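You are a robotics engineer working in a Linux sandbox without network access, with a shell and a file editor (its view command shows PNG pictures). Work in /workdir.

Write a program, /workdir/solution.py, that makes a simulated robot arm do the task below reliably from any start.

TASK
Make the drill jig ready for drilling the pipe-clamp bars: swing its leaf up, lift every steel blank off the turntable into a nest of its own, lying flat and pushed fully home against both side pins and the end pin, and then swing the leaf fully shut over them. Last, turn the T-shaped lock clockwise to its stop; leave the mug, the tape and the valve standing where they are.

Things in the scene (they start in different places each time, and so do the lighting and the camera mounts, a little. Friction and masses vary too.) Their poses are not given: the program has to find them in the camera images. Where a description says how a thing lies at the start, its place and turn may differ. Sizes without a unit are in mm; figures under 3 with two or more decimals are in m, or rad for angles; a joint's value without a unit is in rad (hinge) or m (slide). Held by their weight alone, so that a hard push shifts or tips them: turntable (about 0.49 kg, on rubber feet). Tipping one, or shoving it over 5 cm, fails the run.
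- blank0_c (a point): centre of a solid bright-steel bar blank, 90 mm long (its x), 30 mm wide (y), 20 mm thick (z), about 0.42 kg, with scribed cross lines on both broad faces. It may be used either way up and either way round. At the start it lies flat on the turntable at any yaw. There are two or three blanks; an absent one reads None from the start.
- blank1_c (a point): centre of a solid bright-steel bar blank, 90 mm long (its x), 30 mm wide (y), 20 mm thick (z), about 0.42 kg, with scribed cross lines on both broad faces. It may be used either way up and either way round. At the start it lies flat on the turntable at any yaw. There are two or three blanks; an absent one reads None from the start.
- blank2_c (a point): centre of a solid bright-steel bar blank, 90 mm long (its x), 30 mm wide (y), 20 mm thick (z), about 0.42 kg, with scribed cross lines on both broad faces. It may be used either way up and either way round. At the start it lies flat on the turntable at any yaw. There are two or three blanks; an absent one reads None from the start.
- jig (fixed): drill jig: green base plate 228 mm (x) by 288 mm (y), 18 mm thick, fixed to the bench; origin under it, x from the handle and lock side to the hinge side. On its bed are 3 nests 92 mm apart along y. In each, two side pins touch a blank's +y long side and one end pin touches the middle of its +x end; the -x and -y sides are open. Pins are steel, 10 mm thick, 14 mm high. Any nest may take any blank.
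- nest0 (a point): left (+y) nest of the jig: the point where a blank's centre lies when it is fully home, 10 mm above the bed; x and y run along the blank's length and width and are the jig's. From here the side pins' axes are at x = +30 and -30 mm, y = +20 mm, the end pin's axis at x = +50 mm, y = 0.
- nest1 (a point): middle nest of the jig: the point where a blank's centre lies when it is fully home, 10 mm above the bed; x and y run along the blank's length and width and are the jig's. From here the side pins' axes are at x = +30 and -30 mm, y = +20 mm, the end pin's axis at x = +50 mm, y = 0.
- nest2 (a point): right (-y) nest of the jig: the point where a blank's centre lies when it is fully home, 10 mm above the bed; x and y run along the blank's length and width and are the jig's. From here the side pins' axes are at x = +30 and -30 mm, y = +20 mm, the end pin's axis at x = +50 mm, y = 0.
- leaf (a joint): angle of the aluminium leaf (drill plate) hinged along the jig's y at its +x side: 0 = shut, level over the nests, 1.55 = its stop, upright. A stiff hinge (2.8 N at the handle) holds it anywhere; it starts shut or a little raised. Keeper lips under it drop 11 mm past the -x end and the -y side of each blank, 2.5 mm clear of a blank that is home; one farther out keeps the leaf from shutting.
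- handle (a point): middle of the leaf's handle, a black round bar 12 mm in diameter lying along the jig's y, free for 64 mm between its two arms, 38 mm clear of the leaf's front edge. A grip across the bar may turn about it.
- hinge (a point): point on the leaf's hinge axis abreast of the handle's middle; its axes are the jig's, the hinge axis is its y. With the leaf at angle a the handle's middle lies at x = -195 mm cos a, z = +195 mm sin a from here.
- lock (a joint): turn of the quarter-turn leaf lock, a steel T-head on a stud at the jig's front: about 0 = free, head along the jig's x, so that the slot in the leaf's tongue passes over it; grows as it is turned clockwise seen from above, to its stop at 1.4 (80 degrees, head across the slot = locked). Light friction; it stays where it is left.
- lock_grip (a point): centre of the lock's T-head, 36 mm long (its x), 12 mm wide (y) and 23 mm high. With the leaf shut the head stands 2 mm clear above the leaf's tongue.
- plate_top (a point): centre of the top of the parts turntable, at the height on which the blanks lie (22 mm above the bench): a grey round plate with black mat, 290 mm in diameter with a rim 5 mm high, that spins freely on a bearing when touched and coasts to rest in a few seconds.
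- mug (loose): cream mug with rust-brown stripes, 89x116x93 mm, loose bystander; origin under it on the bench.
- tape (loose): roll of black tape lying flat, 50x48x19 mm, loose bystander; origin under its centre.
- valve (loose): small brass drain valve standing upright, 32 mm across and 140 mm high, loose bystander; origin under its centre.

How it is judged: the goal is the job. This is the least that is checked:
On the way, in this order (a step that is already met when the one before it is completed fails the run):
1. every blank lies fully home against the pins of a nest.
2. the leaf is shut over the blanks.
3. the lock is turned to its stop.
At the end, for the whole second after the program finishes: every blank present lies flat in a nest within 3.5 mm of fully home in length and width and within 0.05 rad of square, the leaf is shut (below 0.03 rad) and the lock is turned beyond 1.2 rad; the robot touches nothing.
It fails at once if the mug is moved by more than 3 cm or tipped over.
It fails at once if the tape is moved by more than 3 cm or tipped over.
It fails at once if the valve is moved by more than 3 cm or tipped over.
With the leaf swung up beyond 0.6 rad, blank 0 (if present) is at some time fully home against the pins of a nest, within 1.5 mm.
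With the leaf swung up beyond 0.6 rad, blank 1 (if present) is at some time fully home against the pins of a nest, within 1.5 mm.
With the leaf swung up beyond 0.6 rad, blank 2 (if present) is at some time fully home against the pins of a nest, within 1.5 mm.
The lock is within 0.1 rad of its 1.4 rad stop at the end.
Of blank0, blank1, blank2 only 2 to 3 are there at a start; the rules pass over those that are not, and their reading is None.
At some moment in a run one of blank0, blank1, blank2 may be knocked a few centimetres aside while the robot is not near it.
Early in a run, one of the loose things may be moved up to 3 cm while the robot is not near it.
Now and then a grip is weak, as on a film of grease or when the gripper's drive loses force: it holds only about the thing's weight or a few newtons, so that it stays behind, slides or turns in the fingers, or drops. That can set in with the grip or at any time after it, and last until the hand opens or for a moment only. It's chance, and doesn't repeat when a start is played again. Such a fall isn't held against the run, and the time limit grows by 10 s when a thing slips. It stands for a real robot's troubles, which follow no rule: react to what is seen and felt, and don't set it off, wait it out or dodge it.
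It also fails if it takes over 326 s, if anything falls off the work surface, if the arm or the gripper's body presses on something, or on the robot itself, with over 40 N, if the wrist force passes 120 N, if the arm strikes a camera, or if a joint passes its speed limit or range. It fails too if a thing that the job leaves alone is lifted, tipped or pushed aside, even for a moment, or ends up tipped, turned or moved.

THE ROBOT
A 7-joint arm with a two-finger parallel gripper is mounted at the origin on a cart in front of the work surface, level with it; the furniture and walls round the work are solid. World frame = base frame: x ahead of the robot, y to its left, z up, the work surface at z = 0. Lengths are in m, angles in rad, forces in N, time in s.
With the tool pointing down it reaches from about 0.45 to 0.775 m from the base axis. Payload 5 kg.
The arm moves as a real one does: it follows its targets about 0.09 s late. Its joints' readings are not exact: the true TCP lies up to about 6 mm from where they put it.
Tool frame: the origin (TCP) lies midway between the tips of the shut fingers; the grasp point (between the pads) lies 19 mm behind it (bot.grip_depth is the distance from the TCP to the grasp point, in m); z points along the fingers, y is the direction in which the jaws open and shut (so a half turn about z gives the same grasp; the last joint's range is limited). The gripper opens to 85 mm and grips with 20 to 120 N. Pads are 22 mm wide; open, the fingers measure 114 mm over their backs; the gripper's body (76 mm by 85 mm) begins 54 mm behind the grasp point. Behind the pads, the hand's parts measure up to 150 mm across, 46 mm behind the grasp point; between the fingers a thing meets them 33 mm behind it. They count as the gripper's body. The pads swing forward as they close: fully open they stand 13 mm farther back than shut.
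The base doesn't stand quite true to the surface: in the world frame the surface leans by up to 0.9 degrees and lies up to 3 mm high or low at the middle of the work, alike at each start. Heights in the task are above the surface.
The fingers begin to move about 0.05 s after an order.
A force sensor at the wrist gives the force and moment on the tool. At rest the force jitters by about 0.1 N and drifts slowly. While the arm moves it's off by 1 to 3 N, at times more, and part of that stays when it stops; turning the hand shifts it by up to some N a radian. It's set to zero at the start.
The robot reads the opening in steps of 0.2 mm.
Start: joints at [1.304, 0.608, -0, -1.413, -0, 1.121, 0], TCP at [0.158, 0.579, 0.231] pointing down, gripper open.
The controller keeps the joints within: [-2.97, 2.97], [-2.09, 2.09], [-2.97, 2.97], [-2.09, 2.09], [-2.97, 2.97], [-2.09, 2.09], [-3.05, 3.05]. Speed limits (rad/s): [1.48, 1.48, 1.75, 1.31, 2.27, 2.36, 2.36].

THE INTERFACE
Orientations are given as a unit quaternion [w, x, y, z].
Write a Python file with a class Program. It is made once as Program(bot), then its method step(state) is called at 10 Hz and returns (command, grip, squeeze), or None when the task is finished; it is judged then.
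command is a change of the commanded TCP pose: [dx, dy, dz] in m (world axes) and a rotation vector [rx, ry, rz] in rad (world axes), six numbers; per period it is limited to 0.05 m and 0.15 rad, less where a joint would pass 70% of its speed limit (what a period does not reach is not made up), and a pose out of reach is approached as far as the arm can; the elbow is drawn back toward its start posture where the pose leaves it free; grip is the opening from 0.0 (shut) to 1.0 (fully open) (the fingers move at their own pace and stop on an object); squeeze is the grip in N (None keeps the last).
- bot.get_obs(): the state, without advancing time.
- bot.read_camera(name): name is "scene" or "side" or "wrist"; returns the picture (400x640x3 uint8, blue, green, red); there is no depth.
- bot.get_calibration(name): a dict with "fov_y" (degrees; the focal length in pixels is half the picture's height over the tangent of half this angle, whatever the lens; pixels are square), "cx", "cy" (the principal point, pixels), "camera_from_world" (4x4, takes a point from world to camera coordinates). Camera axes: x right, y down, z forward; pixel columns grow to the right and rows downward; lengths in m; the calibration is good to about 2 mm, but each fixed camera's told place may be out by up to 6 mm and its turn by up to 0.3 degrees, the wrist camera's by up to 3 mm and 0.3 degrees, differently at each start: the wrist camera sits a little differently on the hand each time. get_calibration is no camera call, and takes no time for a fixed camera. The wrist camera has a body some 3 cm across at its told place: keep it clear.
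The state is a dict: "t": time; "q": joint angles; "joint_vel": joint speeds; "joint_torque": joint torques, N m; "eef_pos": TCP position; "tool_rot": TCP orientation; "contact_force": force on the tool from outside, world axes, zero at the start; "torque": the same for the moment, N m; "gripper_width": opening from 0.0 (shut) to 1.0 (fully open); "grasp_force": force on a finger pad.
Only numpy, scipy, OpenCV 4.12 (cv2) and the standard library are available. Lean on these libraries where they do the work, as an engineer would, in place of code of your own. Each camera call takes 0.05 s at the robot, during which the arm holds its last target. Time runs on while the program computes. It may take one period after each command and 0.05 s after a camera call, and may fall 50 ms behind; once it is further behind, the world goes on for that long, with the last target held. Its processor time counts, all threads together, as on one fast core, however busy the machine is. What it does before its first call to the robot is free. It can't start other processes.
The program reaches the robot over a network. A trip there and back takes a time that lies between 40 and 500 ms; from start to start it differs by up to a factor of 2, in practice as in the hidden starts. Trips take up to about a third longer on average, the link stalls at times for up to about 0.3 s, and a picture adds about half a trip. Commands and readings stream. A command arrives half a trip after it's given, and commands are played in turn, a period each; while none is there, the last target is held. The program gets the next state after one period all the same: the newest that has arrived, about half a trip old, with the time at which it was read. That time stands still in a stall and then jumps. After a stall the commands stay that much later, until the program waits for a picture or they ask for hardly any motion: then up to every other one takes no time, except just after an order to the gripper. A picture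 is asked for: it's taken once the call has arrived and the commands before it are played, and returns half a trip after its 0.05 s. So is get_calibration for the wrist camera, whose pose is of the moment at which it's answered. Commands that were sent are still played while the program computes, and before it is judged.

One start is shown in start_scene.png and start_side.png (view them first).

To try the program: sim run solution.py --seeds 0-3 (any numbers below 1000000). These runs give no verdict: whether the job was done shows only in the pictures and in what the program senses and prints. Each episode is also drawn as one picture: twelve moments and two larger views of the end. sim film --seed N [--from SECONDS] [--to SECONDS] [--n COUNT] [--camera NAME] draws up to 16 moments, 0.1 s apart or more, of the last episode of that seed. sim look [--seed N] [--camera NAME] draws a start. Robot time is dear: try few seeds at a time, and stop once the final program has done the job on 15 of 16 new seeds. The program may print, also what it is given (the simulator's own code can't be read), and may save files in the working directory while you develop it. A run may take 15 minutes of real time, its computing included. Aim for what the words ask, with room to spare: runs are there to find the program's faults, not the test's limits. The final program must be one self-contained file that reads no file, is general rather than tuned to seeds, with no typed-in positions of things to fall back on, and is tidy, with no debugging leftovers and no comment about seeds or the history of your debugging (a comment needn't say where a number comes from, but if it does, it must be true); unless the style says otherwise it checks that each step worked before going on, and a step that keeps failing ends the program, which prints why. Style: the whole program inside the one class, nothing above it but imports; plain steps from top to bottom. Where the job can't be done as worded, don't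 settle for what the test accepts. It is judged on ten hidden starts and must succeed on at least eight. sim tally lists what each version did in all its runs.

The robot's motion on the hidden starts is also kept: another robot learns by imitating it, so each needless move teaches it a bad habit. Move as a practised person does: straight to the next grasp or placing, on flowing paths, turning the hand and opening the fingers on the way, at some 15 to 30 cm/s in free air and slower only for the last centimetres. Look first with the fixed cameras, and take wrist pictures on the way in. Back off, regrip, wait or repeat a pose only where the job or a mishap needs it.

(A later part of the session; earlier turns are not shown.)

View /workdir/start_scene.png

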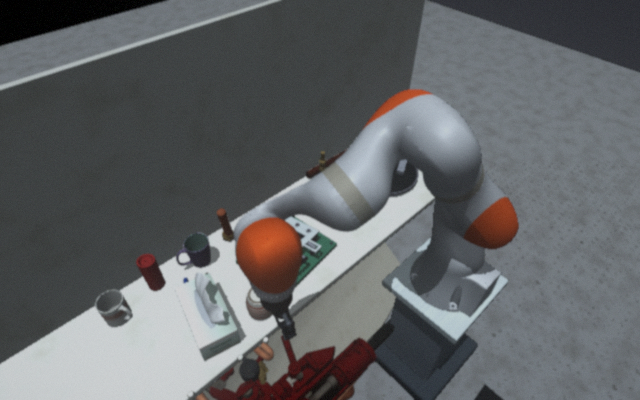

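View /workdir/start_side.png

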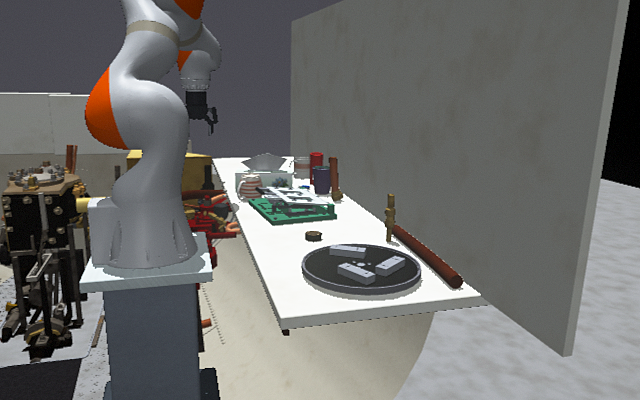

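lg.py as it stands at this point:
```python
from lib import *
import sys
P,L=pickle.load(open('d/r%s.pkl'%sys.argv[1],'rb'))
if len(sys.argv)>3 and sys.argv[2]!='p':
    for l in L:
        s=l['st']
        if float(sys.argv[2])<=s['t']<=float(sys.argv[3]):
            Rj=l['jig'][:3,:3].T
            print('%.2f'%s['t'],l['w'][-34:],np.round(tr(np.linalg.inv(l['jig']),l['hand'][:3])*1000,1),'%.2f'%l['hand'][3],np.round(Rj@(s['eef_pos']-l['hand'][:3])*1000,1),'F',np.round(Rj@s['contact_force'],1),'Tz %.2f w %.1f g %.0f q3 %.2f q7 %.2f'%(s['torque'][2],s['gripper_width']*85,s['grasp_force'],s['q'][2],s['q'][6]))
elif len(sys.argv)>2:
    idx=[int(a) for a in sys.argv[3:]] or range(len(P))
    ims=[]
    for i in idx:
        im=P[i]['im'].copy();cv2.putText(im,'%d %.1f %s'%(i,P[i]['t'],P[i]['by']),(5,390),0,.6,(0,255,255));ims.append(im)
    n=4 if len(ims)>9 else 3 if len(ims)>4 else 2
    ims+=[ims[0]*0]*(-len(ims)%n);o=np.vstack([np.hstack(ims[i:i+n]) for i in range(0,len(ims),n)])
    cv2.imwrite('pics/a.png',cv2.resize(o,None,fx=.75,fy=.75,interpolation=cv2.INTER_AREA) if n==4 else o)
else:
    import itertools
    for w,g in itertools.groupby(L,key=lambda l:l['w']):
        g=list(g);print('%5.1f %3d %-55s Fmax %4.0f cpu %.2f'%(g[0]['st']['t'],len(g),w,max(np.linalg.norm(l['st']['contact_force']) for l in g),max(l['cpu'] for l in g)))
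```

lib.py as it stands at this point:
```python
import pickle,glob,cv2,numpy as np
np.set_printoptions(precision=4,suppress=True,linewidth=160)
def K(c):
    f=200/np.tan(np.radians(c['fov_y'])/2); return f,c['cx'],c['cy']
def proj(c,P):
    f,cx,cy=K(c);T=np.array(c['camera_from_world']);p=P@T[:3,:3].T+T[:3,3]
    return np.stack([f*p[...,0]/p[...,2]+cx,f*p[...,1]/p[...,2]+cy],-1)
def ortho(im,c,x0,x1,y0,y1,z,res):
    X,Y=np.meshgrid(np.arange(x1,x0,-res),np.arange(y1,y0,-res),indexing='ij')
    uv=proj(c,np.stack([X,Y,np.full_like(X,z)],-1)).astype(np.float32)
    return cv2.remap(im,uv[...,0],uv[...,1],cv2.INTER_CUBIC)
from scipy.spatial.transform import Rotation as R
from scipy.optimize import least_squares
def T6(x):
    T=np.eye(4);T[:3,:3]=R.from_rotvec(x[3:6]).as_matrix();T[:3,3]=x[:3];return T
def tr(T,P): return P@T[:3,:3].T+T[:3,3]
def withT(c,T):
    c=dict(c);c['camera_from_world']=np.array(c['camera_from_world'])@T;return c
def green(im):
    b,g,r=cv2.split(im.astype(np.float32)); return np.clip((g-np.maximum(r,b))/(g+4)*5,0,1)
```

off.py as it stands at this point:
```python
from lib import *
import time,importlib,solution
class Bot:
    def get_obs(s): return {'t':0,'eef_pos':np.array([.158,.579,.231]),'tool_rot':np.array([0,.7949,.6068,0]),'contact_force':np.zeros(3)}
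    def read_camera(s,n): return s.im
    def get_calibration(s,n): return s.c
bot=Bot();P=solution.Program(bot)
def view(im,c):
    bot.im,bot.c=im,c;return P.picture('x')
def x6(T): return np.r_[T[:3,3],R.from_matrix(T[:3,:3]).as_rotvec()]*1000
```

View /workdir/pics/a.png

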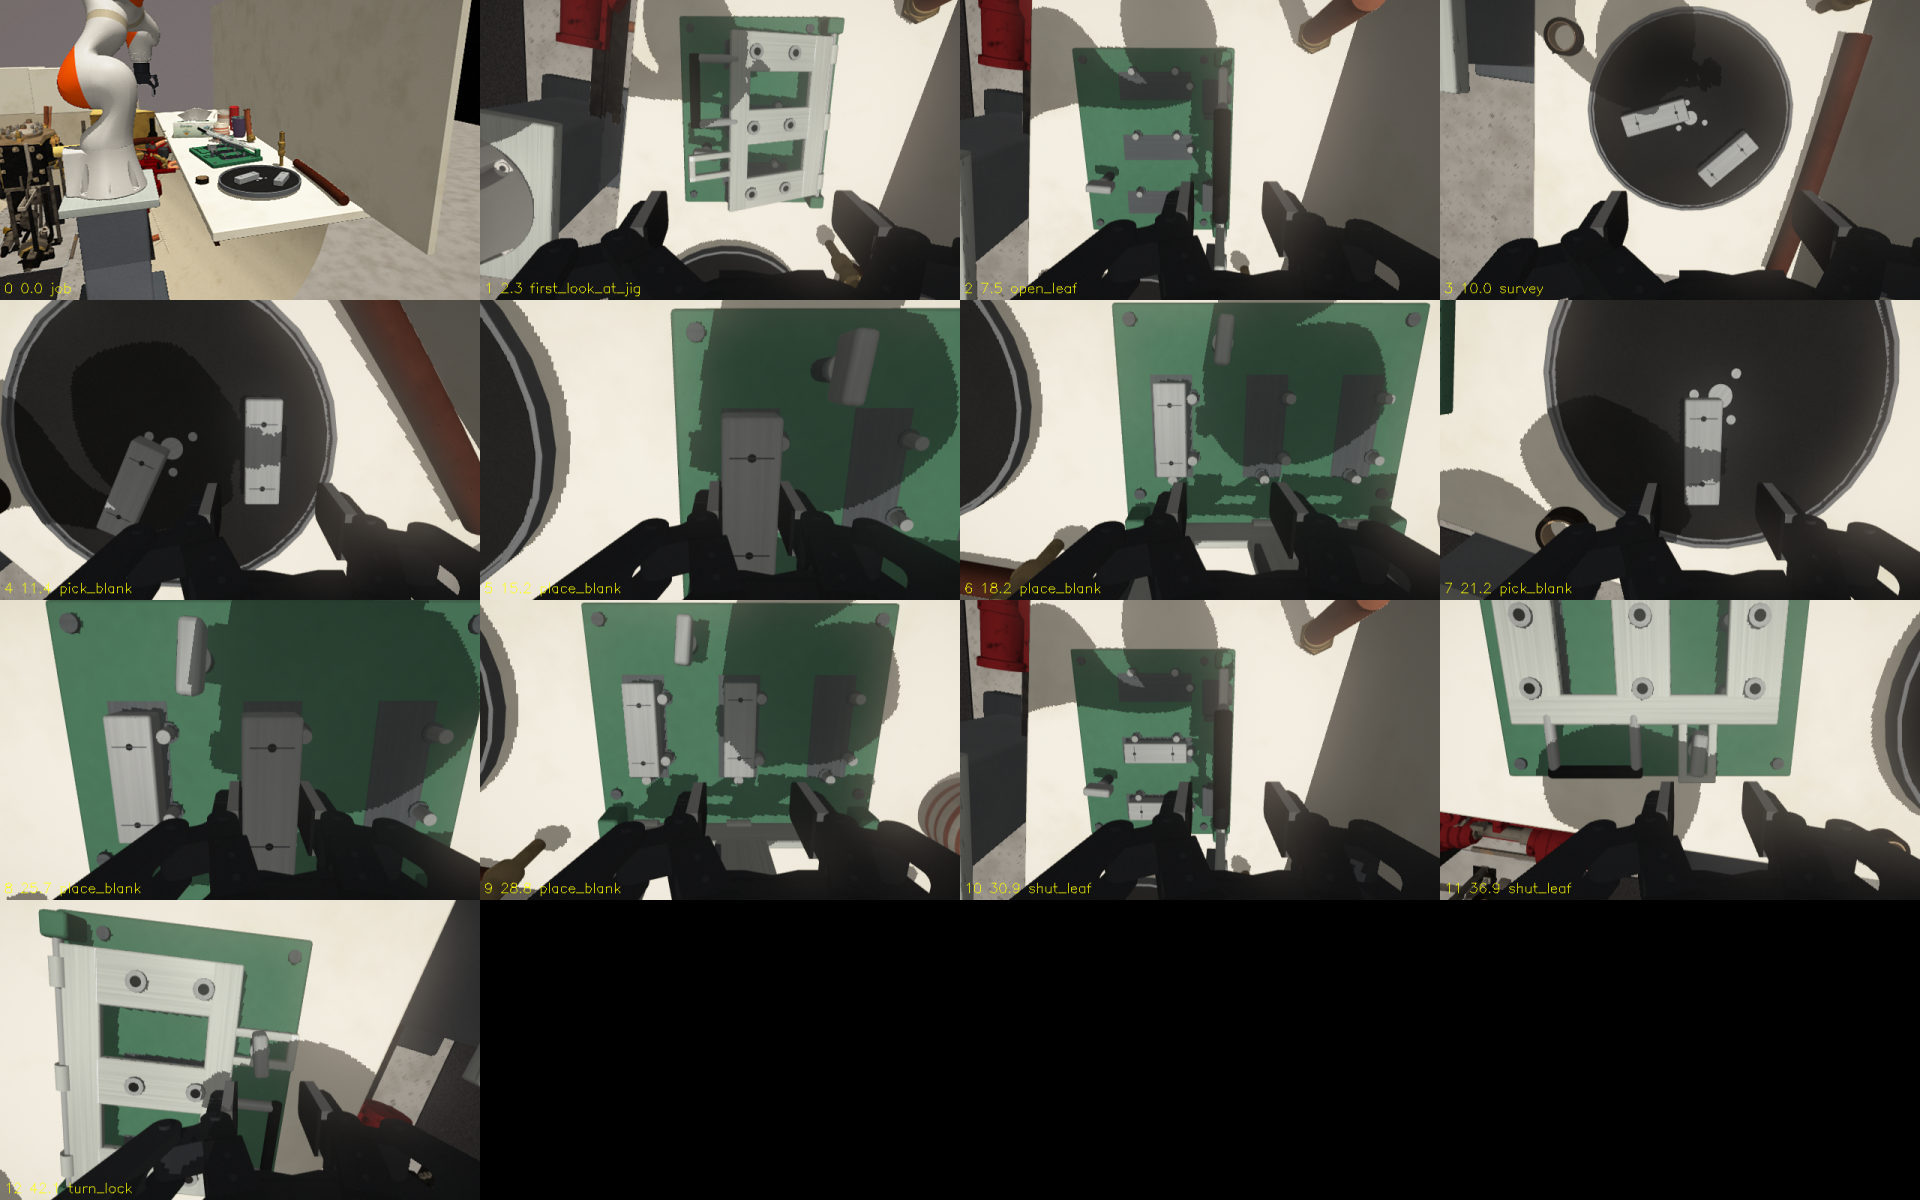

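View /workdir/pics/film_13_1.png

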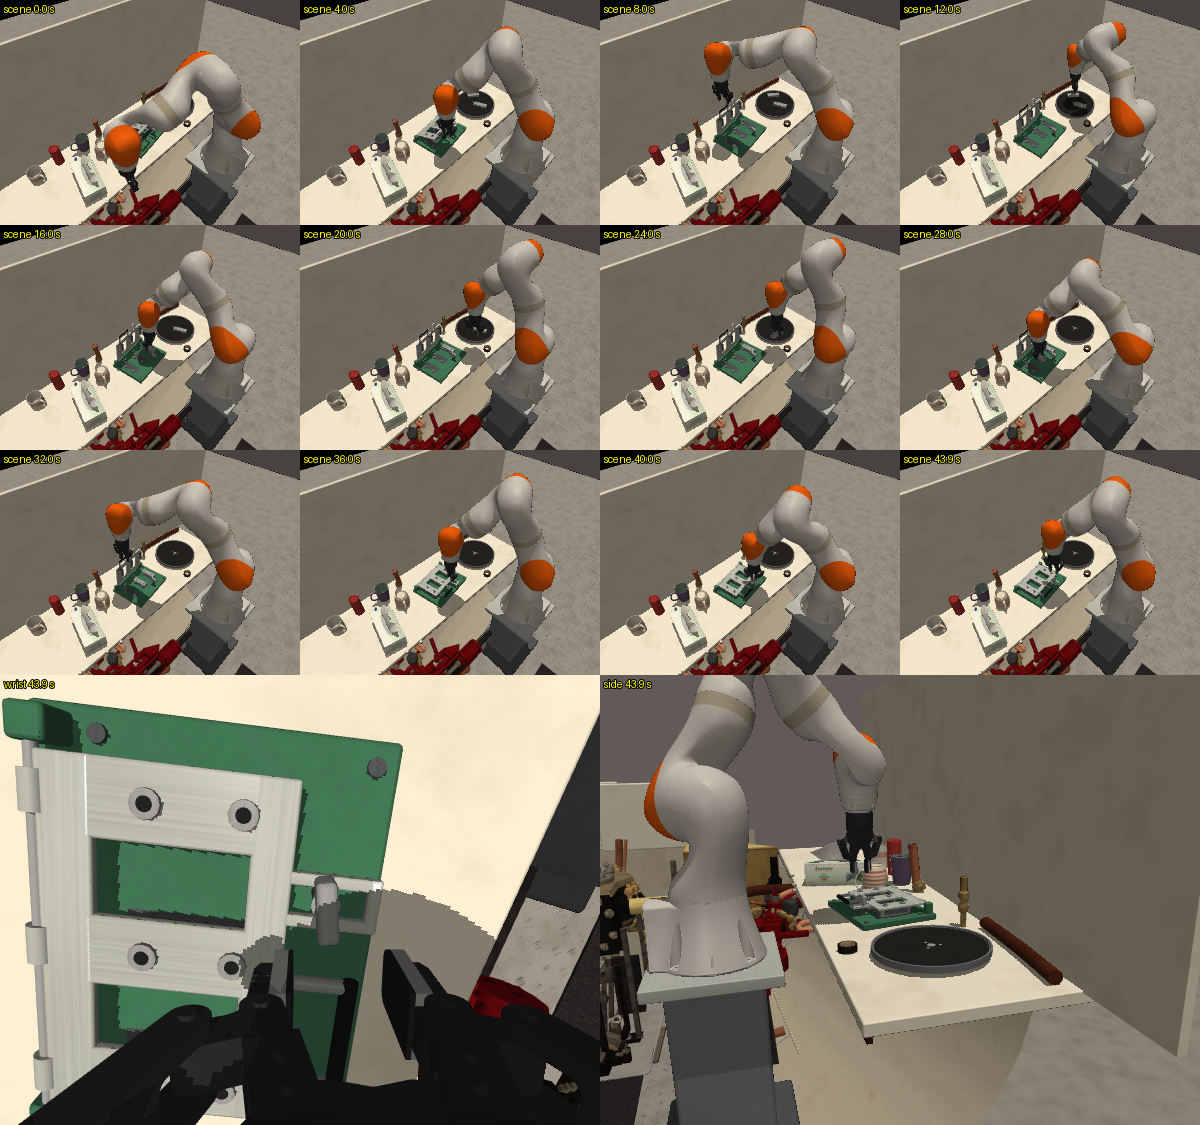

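```bash
cd /workdir; python3 lg.py 34500 p 3 4 7 10 11 12 15 16 17; cat > v5.py <<'E'
from lib import *
ims=[pickle.load(open(f,'rb'))['wrist'] for f in sorted(glob.glob('d/p0*'))[:3]]+[pickle.load(open('d/r%s.pkl'%n,'rb'))[0][1]['im'] for n in ('34500','10722')]
g=lambda im:(255*(im/255.)**.5).astype(np.uint8)
cv2.imwrite('pics/b.png',np.vstack([np.hstack([cv2.resize(g(im[240:380,a:a+120]),None,fx=3,fy=3,interpolation=cv2.INTER_NEAREST) for im in ims]) for a in (170,460)]))
E
python3 v5.py
```

View /workdir/pics/a.png

View /workdir/pics/b.png

```text
Traceback (most recent call last):
  File "/workdir/lg.py", line 14, in <module>
    im=P[i]['im'].copy();cv2.putText(im,'%d %.1f %s'%(i,P[i]['t'],P[i]['by']),(5,390),0,.6,(0,255,255));ims.append(im)
       ~^^^
IndexError: list index out of range
```

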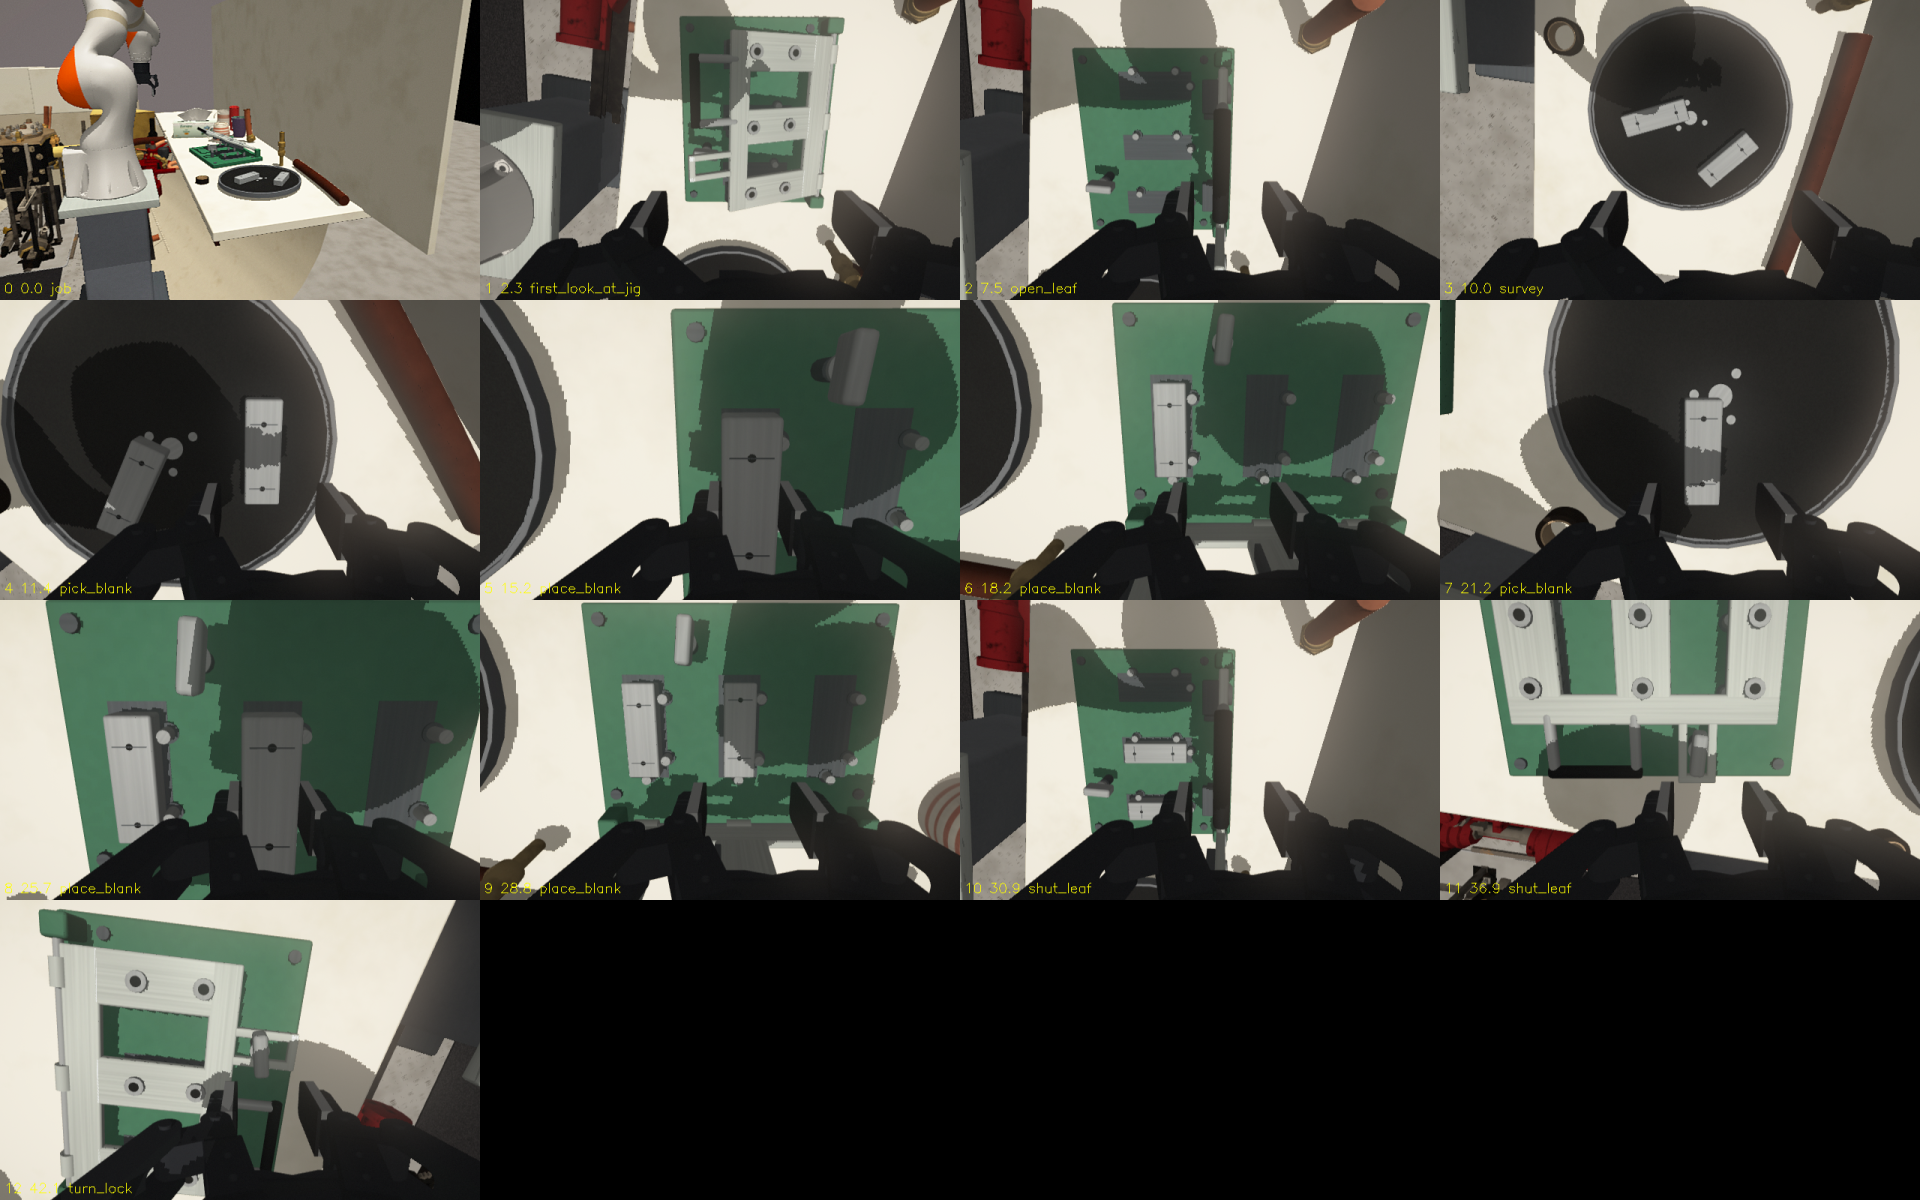

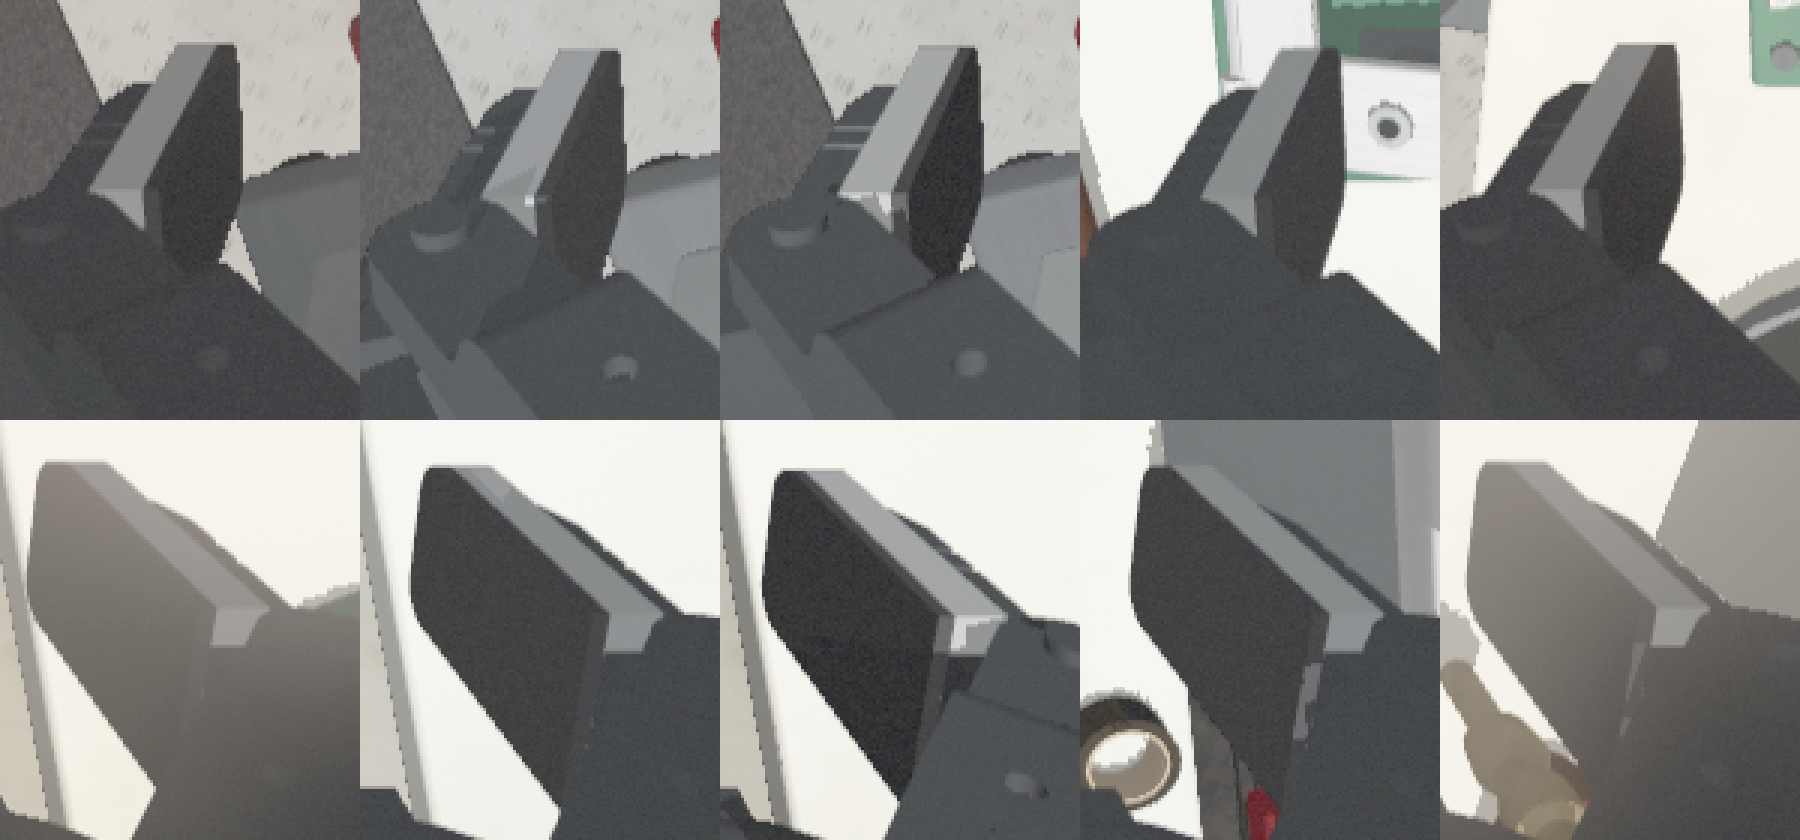

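```bash
cd /workdir; cat > t2.py <<'E'
from off import *
out=[]
for f in sorted(glob.glob('d/p0*')):
    d=pickle.load(open(f,'rb'));v=view(d['wrist'],d['wrist_cal']);o=d['obs']
    tool=P.pose(o['eef_pos']);tool[:3,:3]=R.from_quat(o['tool_rot'],scalar_first=True).as_matrix()
    pr=[]
    for s in (-1,1):
        y=s*.0425;z=-.013
        pr+=P.line((.008,y,z),(-.009,y,z),.002)+P.line((-.011,y,z-.002),(-.011,y,z-.018),.002)+P.line((.011,y+s*.001,z),(.011,y+s*.007,z),.001)+P.line((.011,y+s*.0075,z-.001),(.011,y+s*.0075,z-.008),.002)
    pr=P.placed(tool,np.array(pr));x=np.zeros(3)
    for reach in (12,5,2):
        q=pr.copy();q[:,0]+=tool[:3,:3]@x
        px,n,st=P.find_edges(v,v.log,q,reach);ok=st>.3
        mf=lambda x:np.sum((P.project(v,pr[ok,0]+tool[:3,:3]@x)-px[ok])*n[ok],1)
        x=P.robust_fit(mf,x,reach/4)
    print(f[-7:],x*1000,ok.mean(),np.round(mf(x),1)[::2]);out.append(x)
print(np.mean(out,0)*1000,np.std(out,0)*1000)
E
python3 t2.py; python3 lg.py 34500 p 3 4 7 10 11 12 13 14 15
```

View /workdir/pics/a.png

```text
935.pkl [-2.8084 -2.4761 -1.2058] 0.98 [ 0.6 -0.1  0.3 -0.3 -1.1 -1.4 -1.2  2.4  0.8  0.5  0.5  0.  -0.3 -0.2 -0.1  0.3  3.   3.2  3.2  3.2  0.1  0.   0.1  1.6  1.8]
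932.pkl [-3.3192  0.4693 -1.5506] 0.98 [-0.2  0.3 -0.2  0.3 -1.1 -0.9 -1.  -1.2  1.2  0.8  0.8  0.2 -0.2 -0.1 -0.1  0.4  3.3  3.4  3.4  3.5 -0.  -0.1  0.2  1.8  1.9]
933.pkl [-3.5392  0.0193 -0.5979] 1.0 [ 0.5 -0.1  0.5 -0.1 -1.4 -1.3 -1.4 -1.1  0.8 -0.  -0.   0.5  0.6 -0.3 -0.1 -0.1  0.9  2.   2.4  2.4  2.4 -1.6 -1.4 -1.4  0.5]
934.pkl [-1.4601 -0.3516 -2.0152] 0.98 [ 0.6 -0.1  0.4 -0.2 -1.1 -1.3 -1.1 -0.2  0.1 -0.1 -0.1  0.4 -0.2 -0.1 -0.1  0.2  3.   3.3  3.3  3.4 -0.7 -0.8 -0.1  1.6  1.6]
970.pkl [-1.8     0.4418 -2.978 ] 0.98 [-0.1  0.2  0.8  0.1 -1.  -1.1 -1.2 -0.4  0.4 -0.   0.   0.4 -0.2 -0.1  0.1  0.2  3.4  3.4  3.5  3.5 -0.3 -0.5  0.1  1.9  2. ]
964.pkl [-1.0205 -0.4291  1.5786] 0.94 [ 0.1  0.6  0.   0.6 -0.9 -1.  -1.2  1.   0.8  0.8  0.3 -0.2 -0.2 -0.1  0.3  3.2  3.2  3.3  3.4  0.1  0.   0.1  1.9  1.8]
967.pkl [0.3843 0.2468 0.2553] 0.96 [-0.   0.4 -0.   0.4 -1.1 -1.2 -1.   0.1 -0.1 -0.1 -0.1 -0.1 -0.2 -0.2 -0.1  1.3  3.3  3.1  3.3  3.3 -0.6 -0.5 -0.1  1.5]
973.pkl [-1.753  -1.2558 -1.5821] 0.98 [ 0.5 -0.1  0.5 -0.2 -1.2 -1.2 -1.5  2.1  1.   0.8  0.8  0.3 -0.3 -0.2  0.1  0.4  3.2  3.3  3.4  3.5  0.1 -0.   0.2  1.8  1.8]
[-1.9145 -0.4169 -1.012 ] [1.2115 0.9422 1.3235]
```

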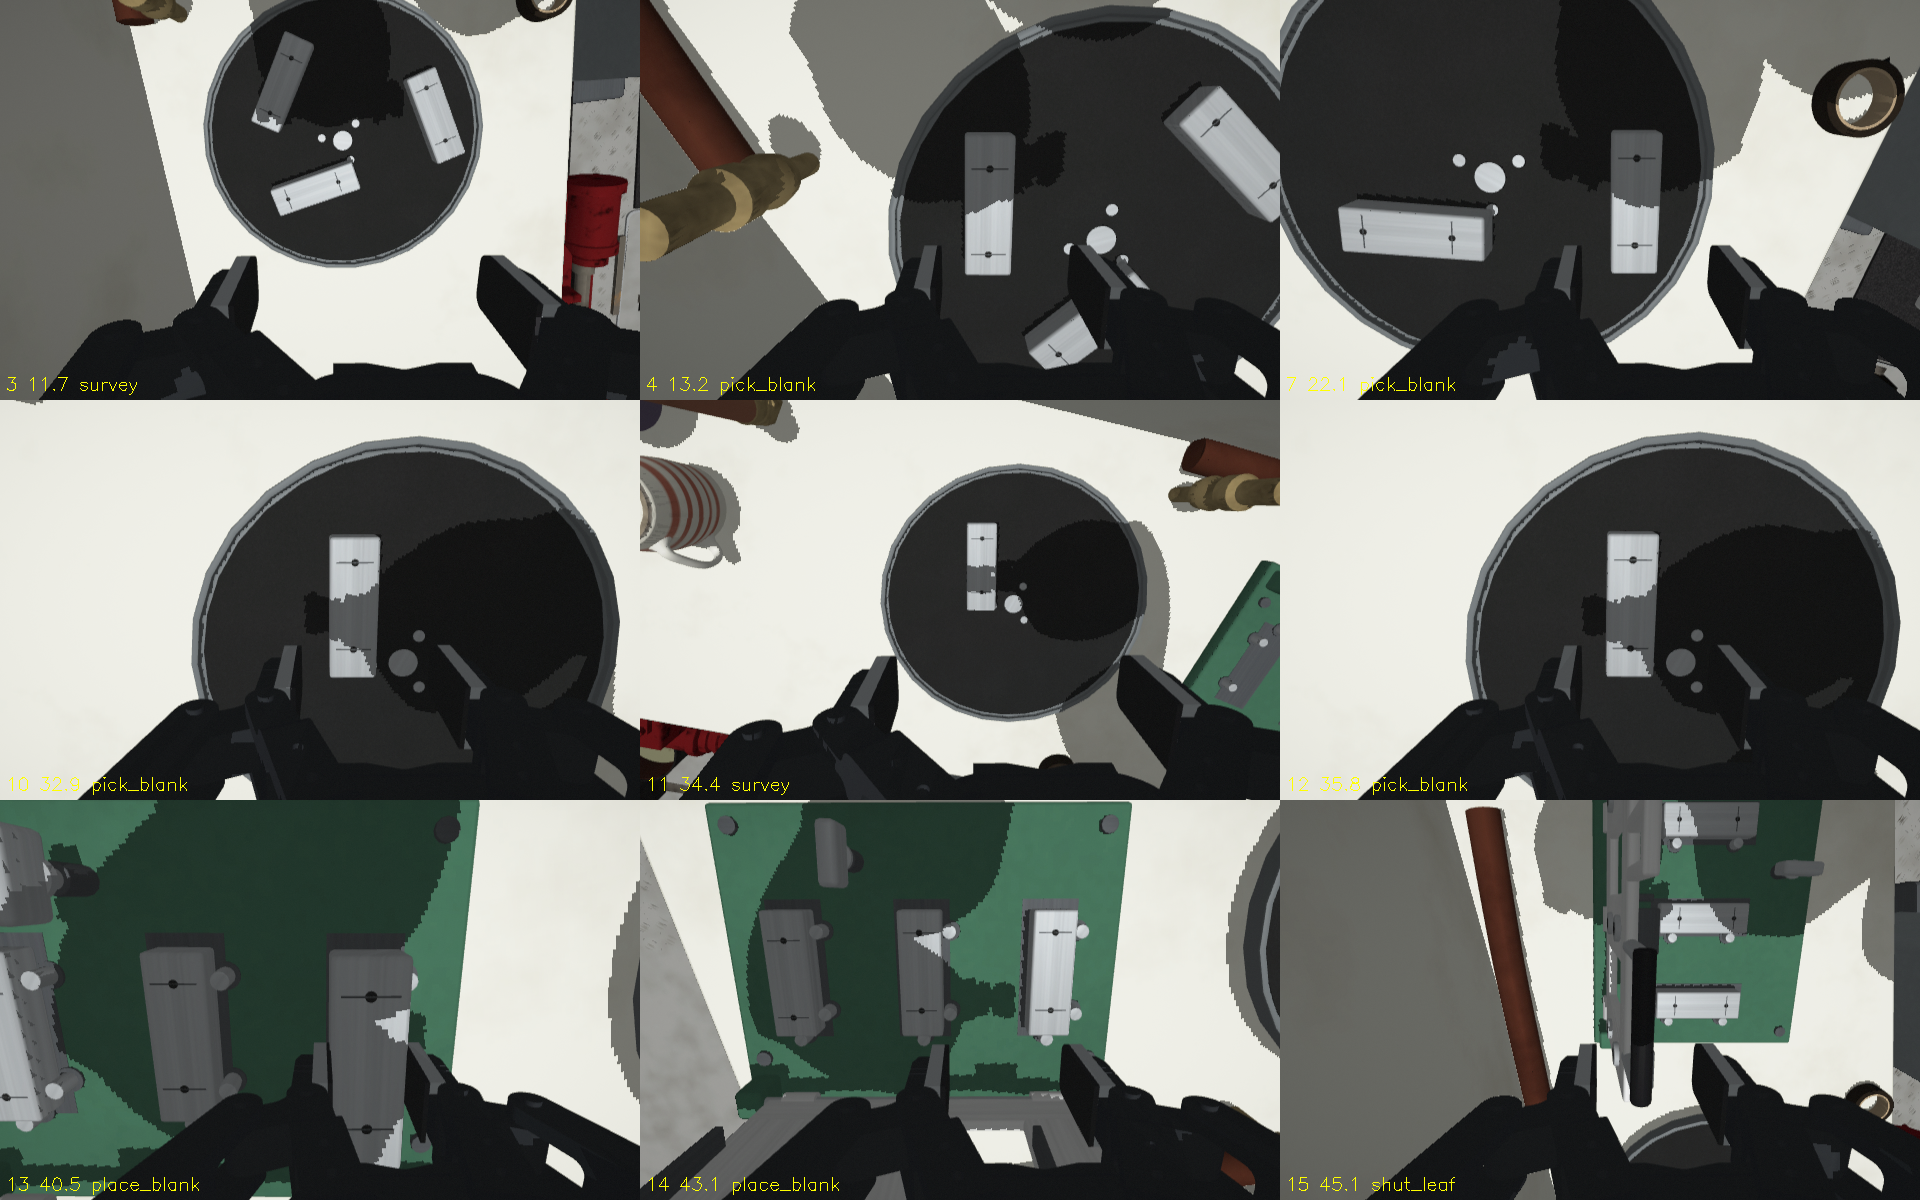

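```bash
cd /workdir; cat > t2.py <<'E'
from off import *
V=[]
for f in sorted(glob.glob('d/p0*')):
    d=pickle.load(open(f,'rb'));v=view(d['wrist'],d['wrist_cal']);o=d['obs']
    tool=P.pose(o['eef_pos']);tool[:3,:3]=R.from_quat(o['tool_rot'],scalar_first=True).as_matrix();V.append((v,tool))
def model(g):
    pr=[];x1,x0,y,z,t=g
    for s in (-1,1):
        for a,b,n in (((x1-.004,s*y,z),(x0+.003,s*y,z),6),((x0,s*y,z-.002),(x0,s*y,z-.018),6),((x1,s*(y+.001),z),(x1,s*(y+.006),z),5),((x1,s*(y+t),z-.001),(x1,s*(y+t),z-.008),4)):
            a,b=np.array(a),np.array(b);pr+=[(a+(b-a)*(i+.5)/n,(b-a)/np.linalg.norm(b-a)) for i in range(n)]
    return np.array(pr)
g=np.array([.009,-.013,.0425,-.014,.0075]);X=np.zeros((8,3))
for reach in (12,6,3,2):
    O=[]
    for (v,tool),x in zip(V,X):
        px,n,st=P.find_edges(v,v.log,P.placed(tool@P.pose(x),model(g)),reach);O.append((px,n,st>.3))
    def res(w):
        g=w[:5];X=w[5:].reshape(8,3);m=model(g)[:,0]
        return np.concatenate([np.sum((P.project(v,P.transform(tool,m+x))-px)*n,1)*ok for (v,tool),x,(px,n,ok) in zip(V,X,O)]+[X.mean(0)[[0,2]]/.0003,(g-[.011,-.011,.0425,-.013,.0075])/.003])
    r=least_squares(res,np.r_[g,X.ravel()],loss='soft_l1',x_scale=.01);g=r.x[:5];X=r.x[5:].reshape(8,3)
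print(g*1000);print(X*1000);print(np.round(r.fun[:84].reshape(2,-1),1))
E
python3 t2.py
```

```text
[  8.9297 -11.0548  42.4811 -13.8282   7.9241]
[[-0.8972 -2.3261 -0.2692]
 [-1.3459  0.6933 -0.6402]
 [-1.955   0.0499  0.445 ]
 [ 0.4714 -0.1936 -0.9452]
 [ 0.1725  0.6136 -1.919 ]
 [ 0.8931 -0.2171  2.6077]
 [ 2.2982  0.3779  1.3874]
 [ 0.2218 -1.1318 -0.7305]]
[[-0.2 -0.4 -0.1 -0.1 -0.3 -0.5 -0.2  0.2 -0.1 -0.3  0.3 -0.2  0.5  0.7  0.3  0.2  0.2  0.9  0.2  0.6  0.8 -0.3 -0.5 -0.5 -0.3 -0.4 -0.1  0.5 -0.2 -0.1  0.
  -0.  -0.2  0.1  0.1  0.   0.1  0.2  0.9  0.9  1.   1.1]
 [-0.8 -0.1 -0.4 -0.7  0.1 -0.2 -0.3 -0.2 -0.  -0.1  0.2  0.2  1.   1.1  0.5  0.5  0.5  0.5  0.6  0.7  0.7 -0.5 -0.7 -0.6 -0.4 -0.7 -0.3  0.2  0.2  0.2  0.2
   0.2  0.2  0.1  0.1 -0.1  0.2  0.3  0.9  1.   1.1  1. ]]
```

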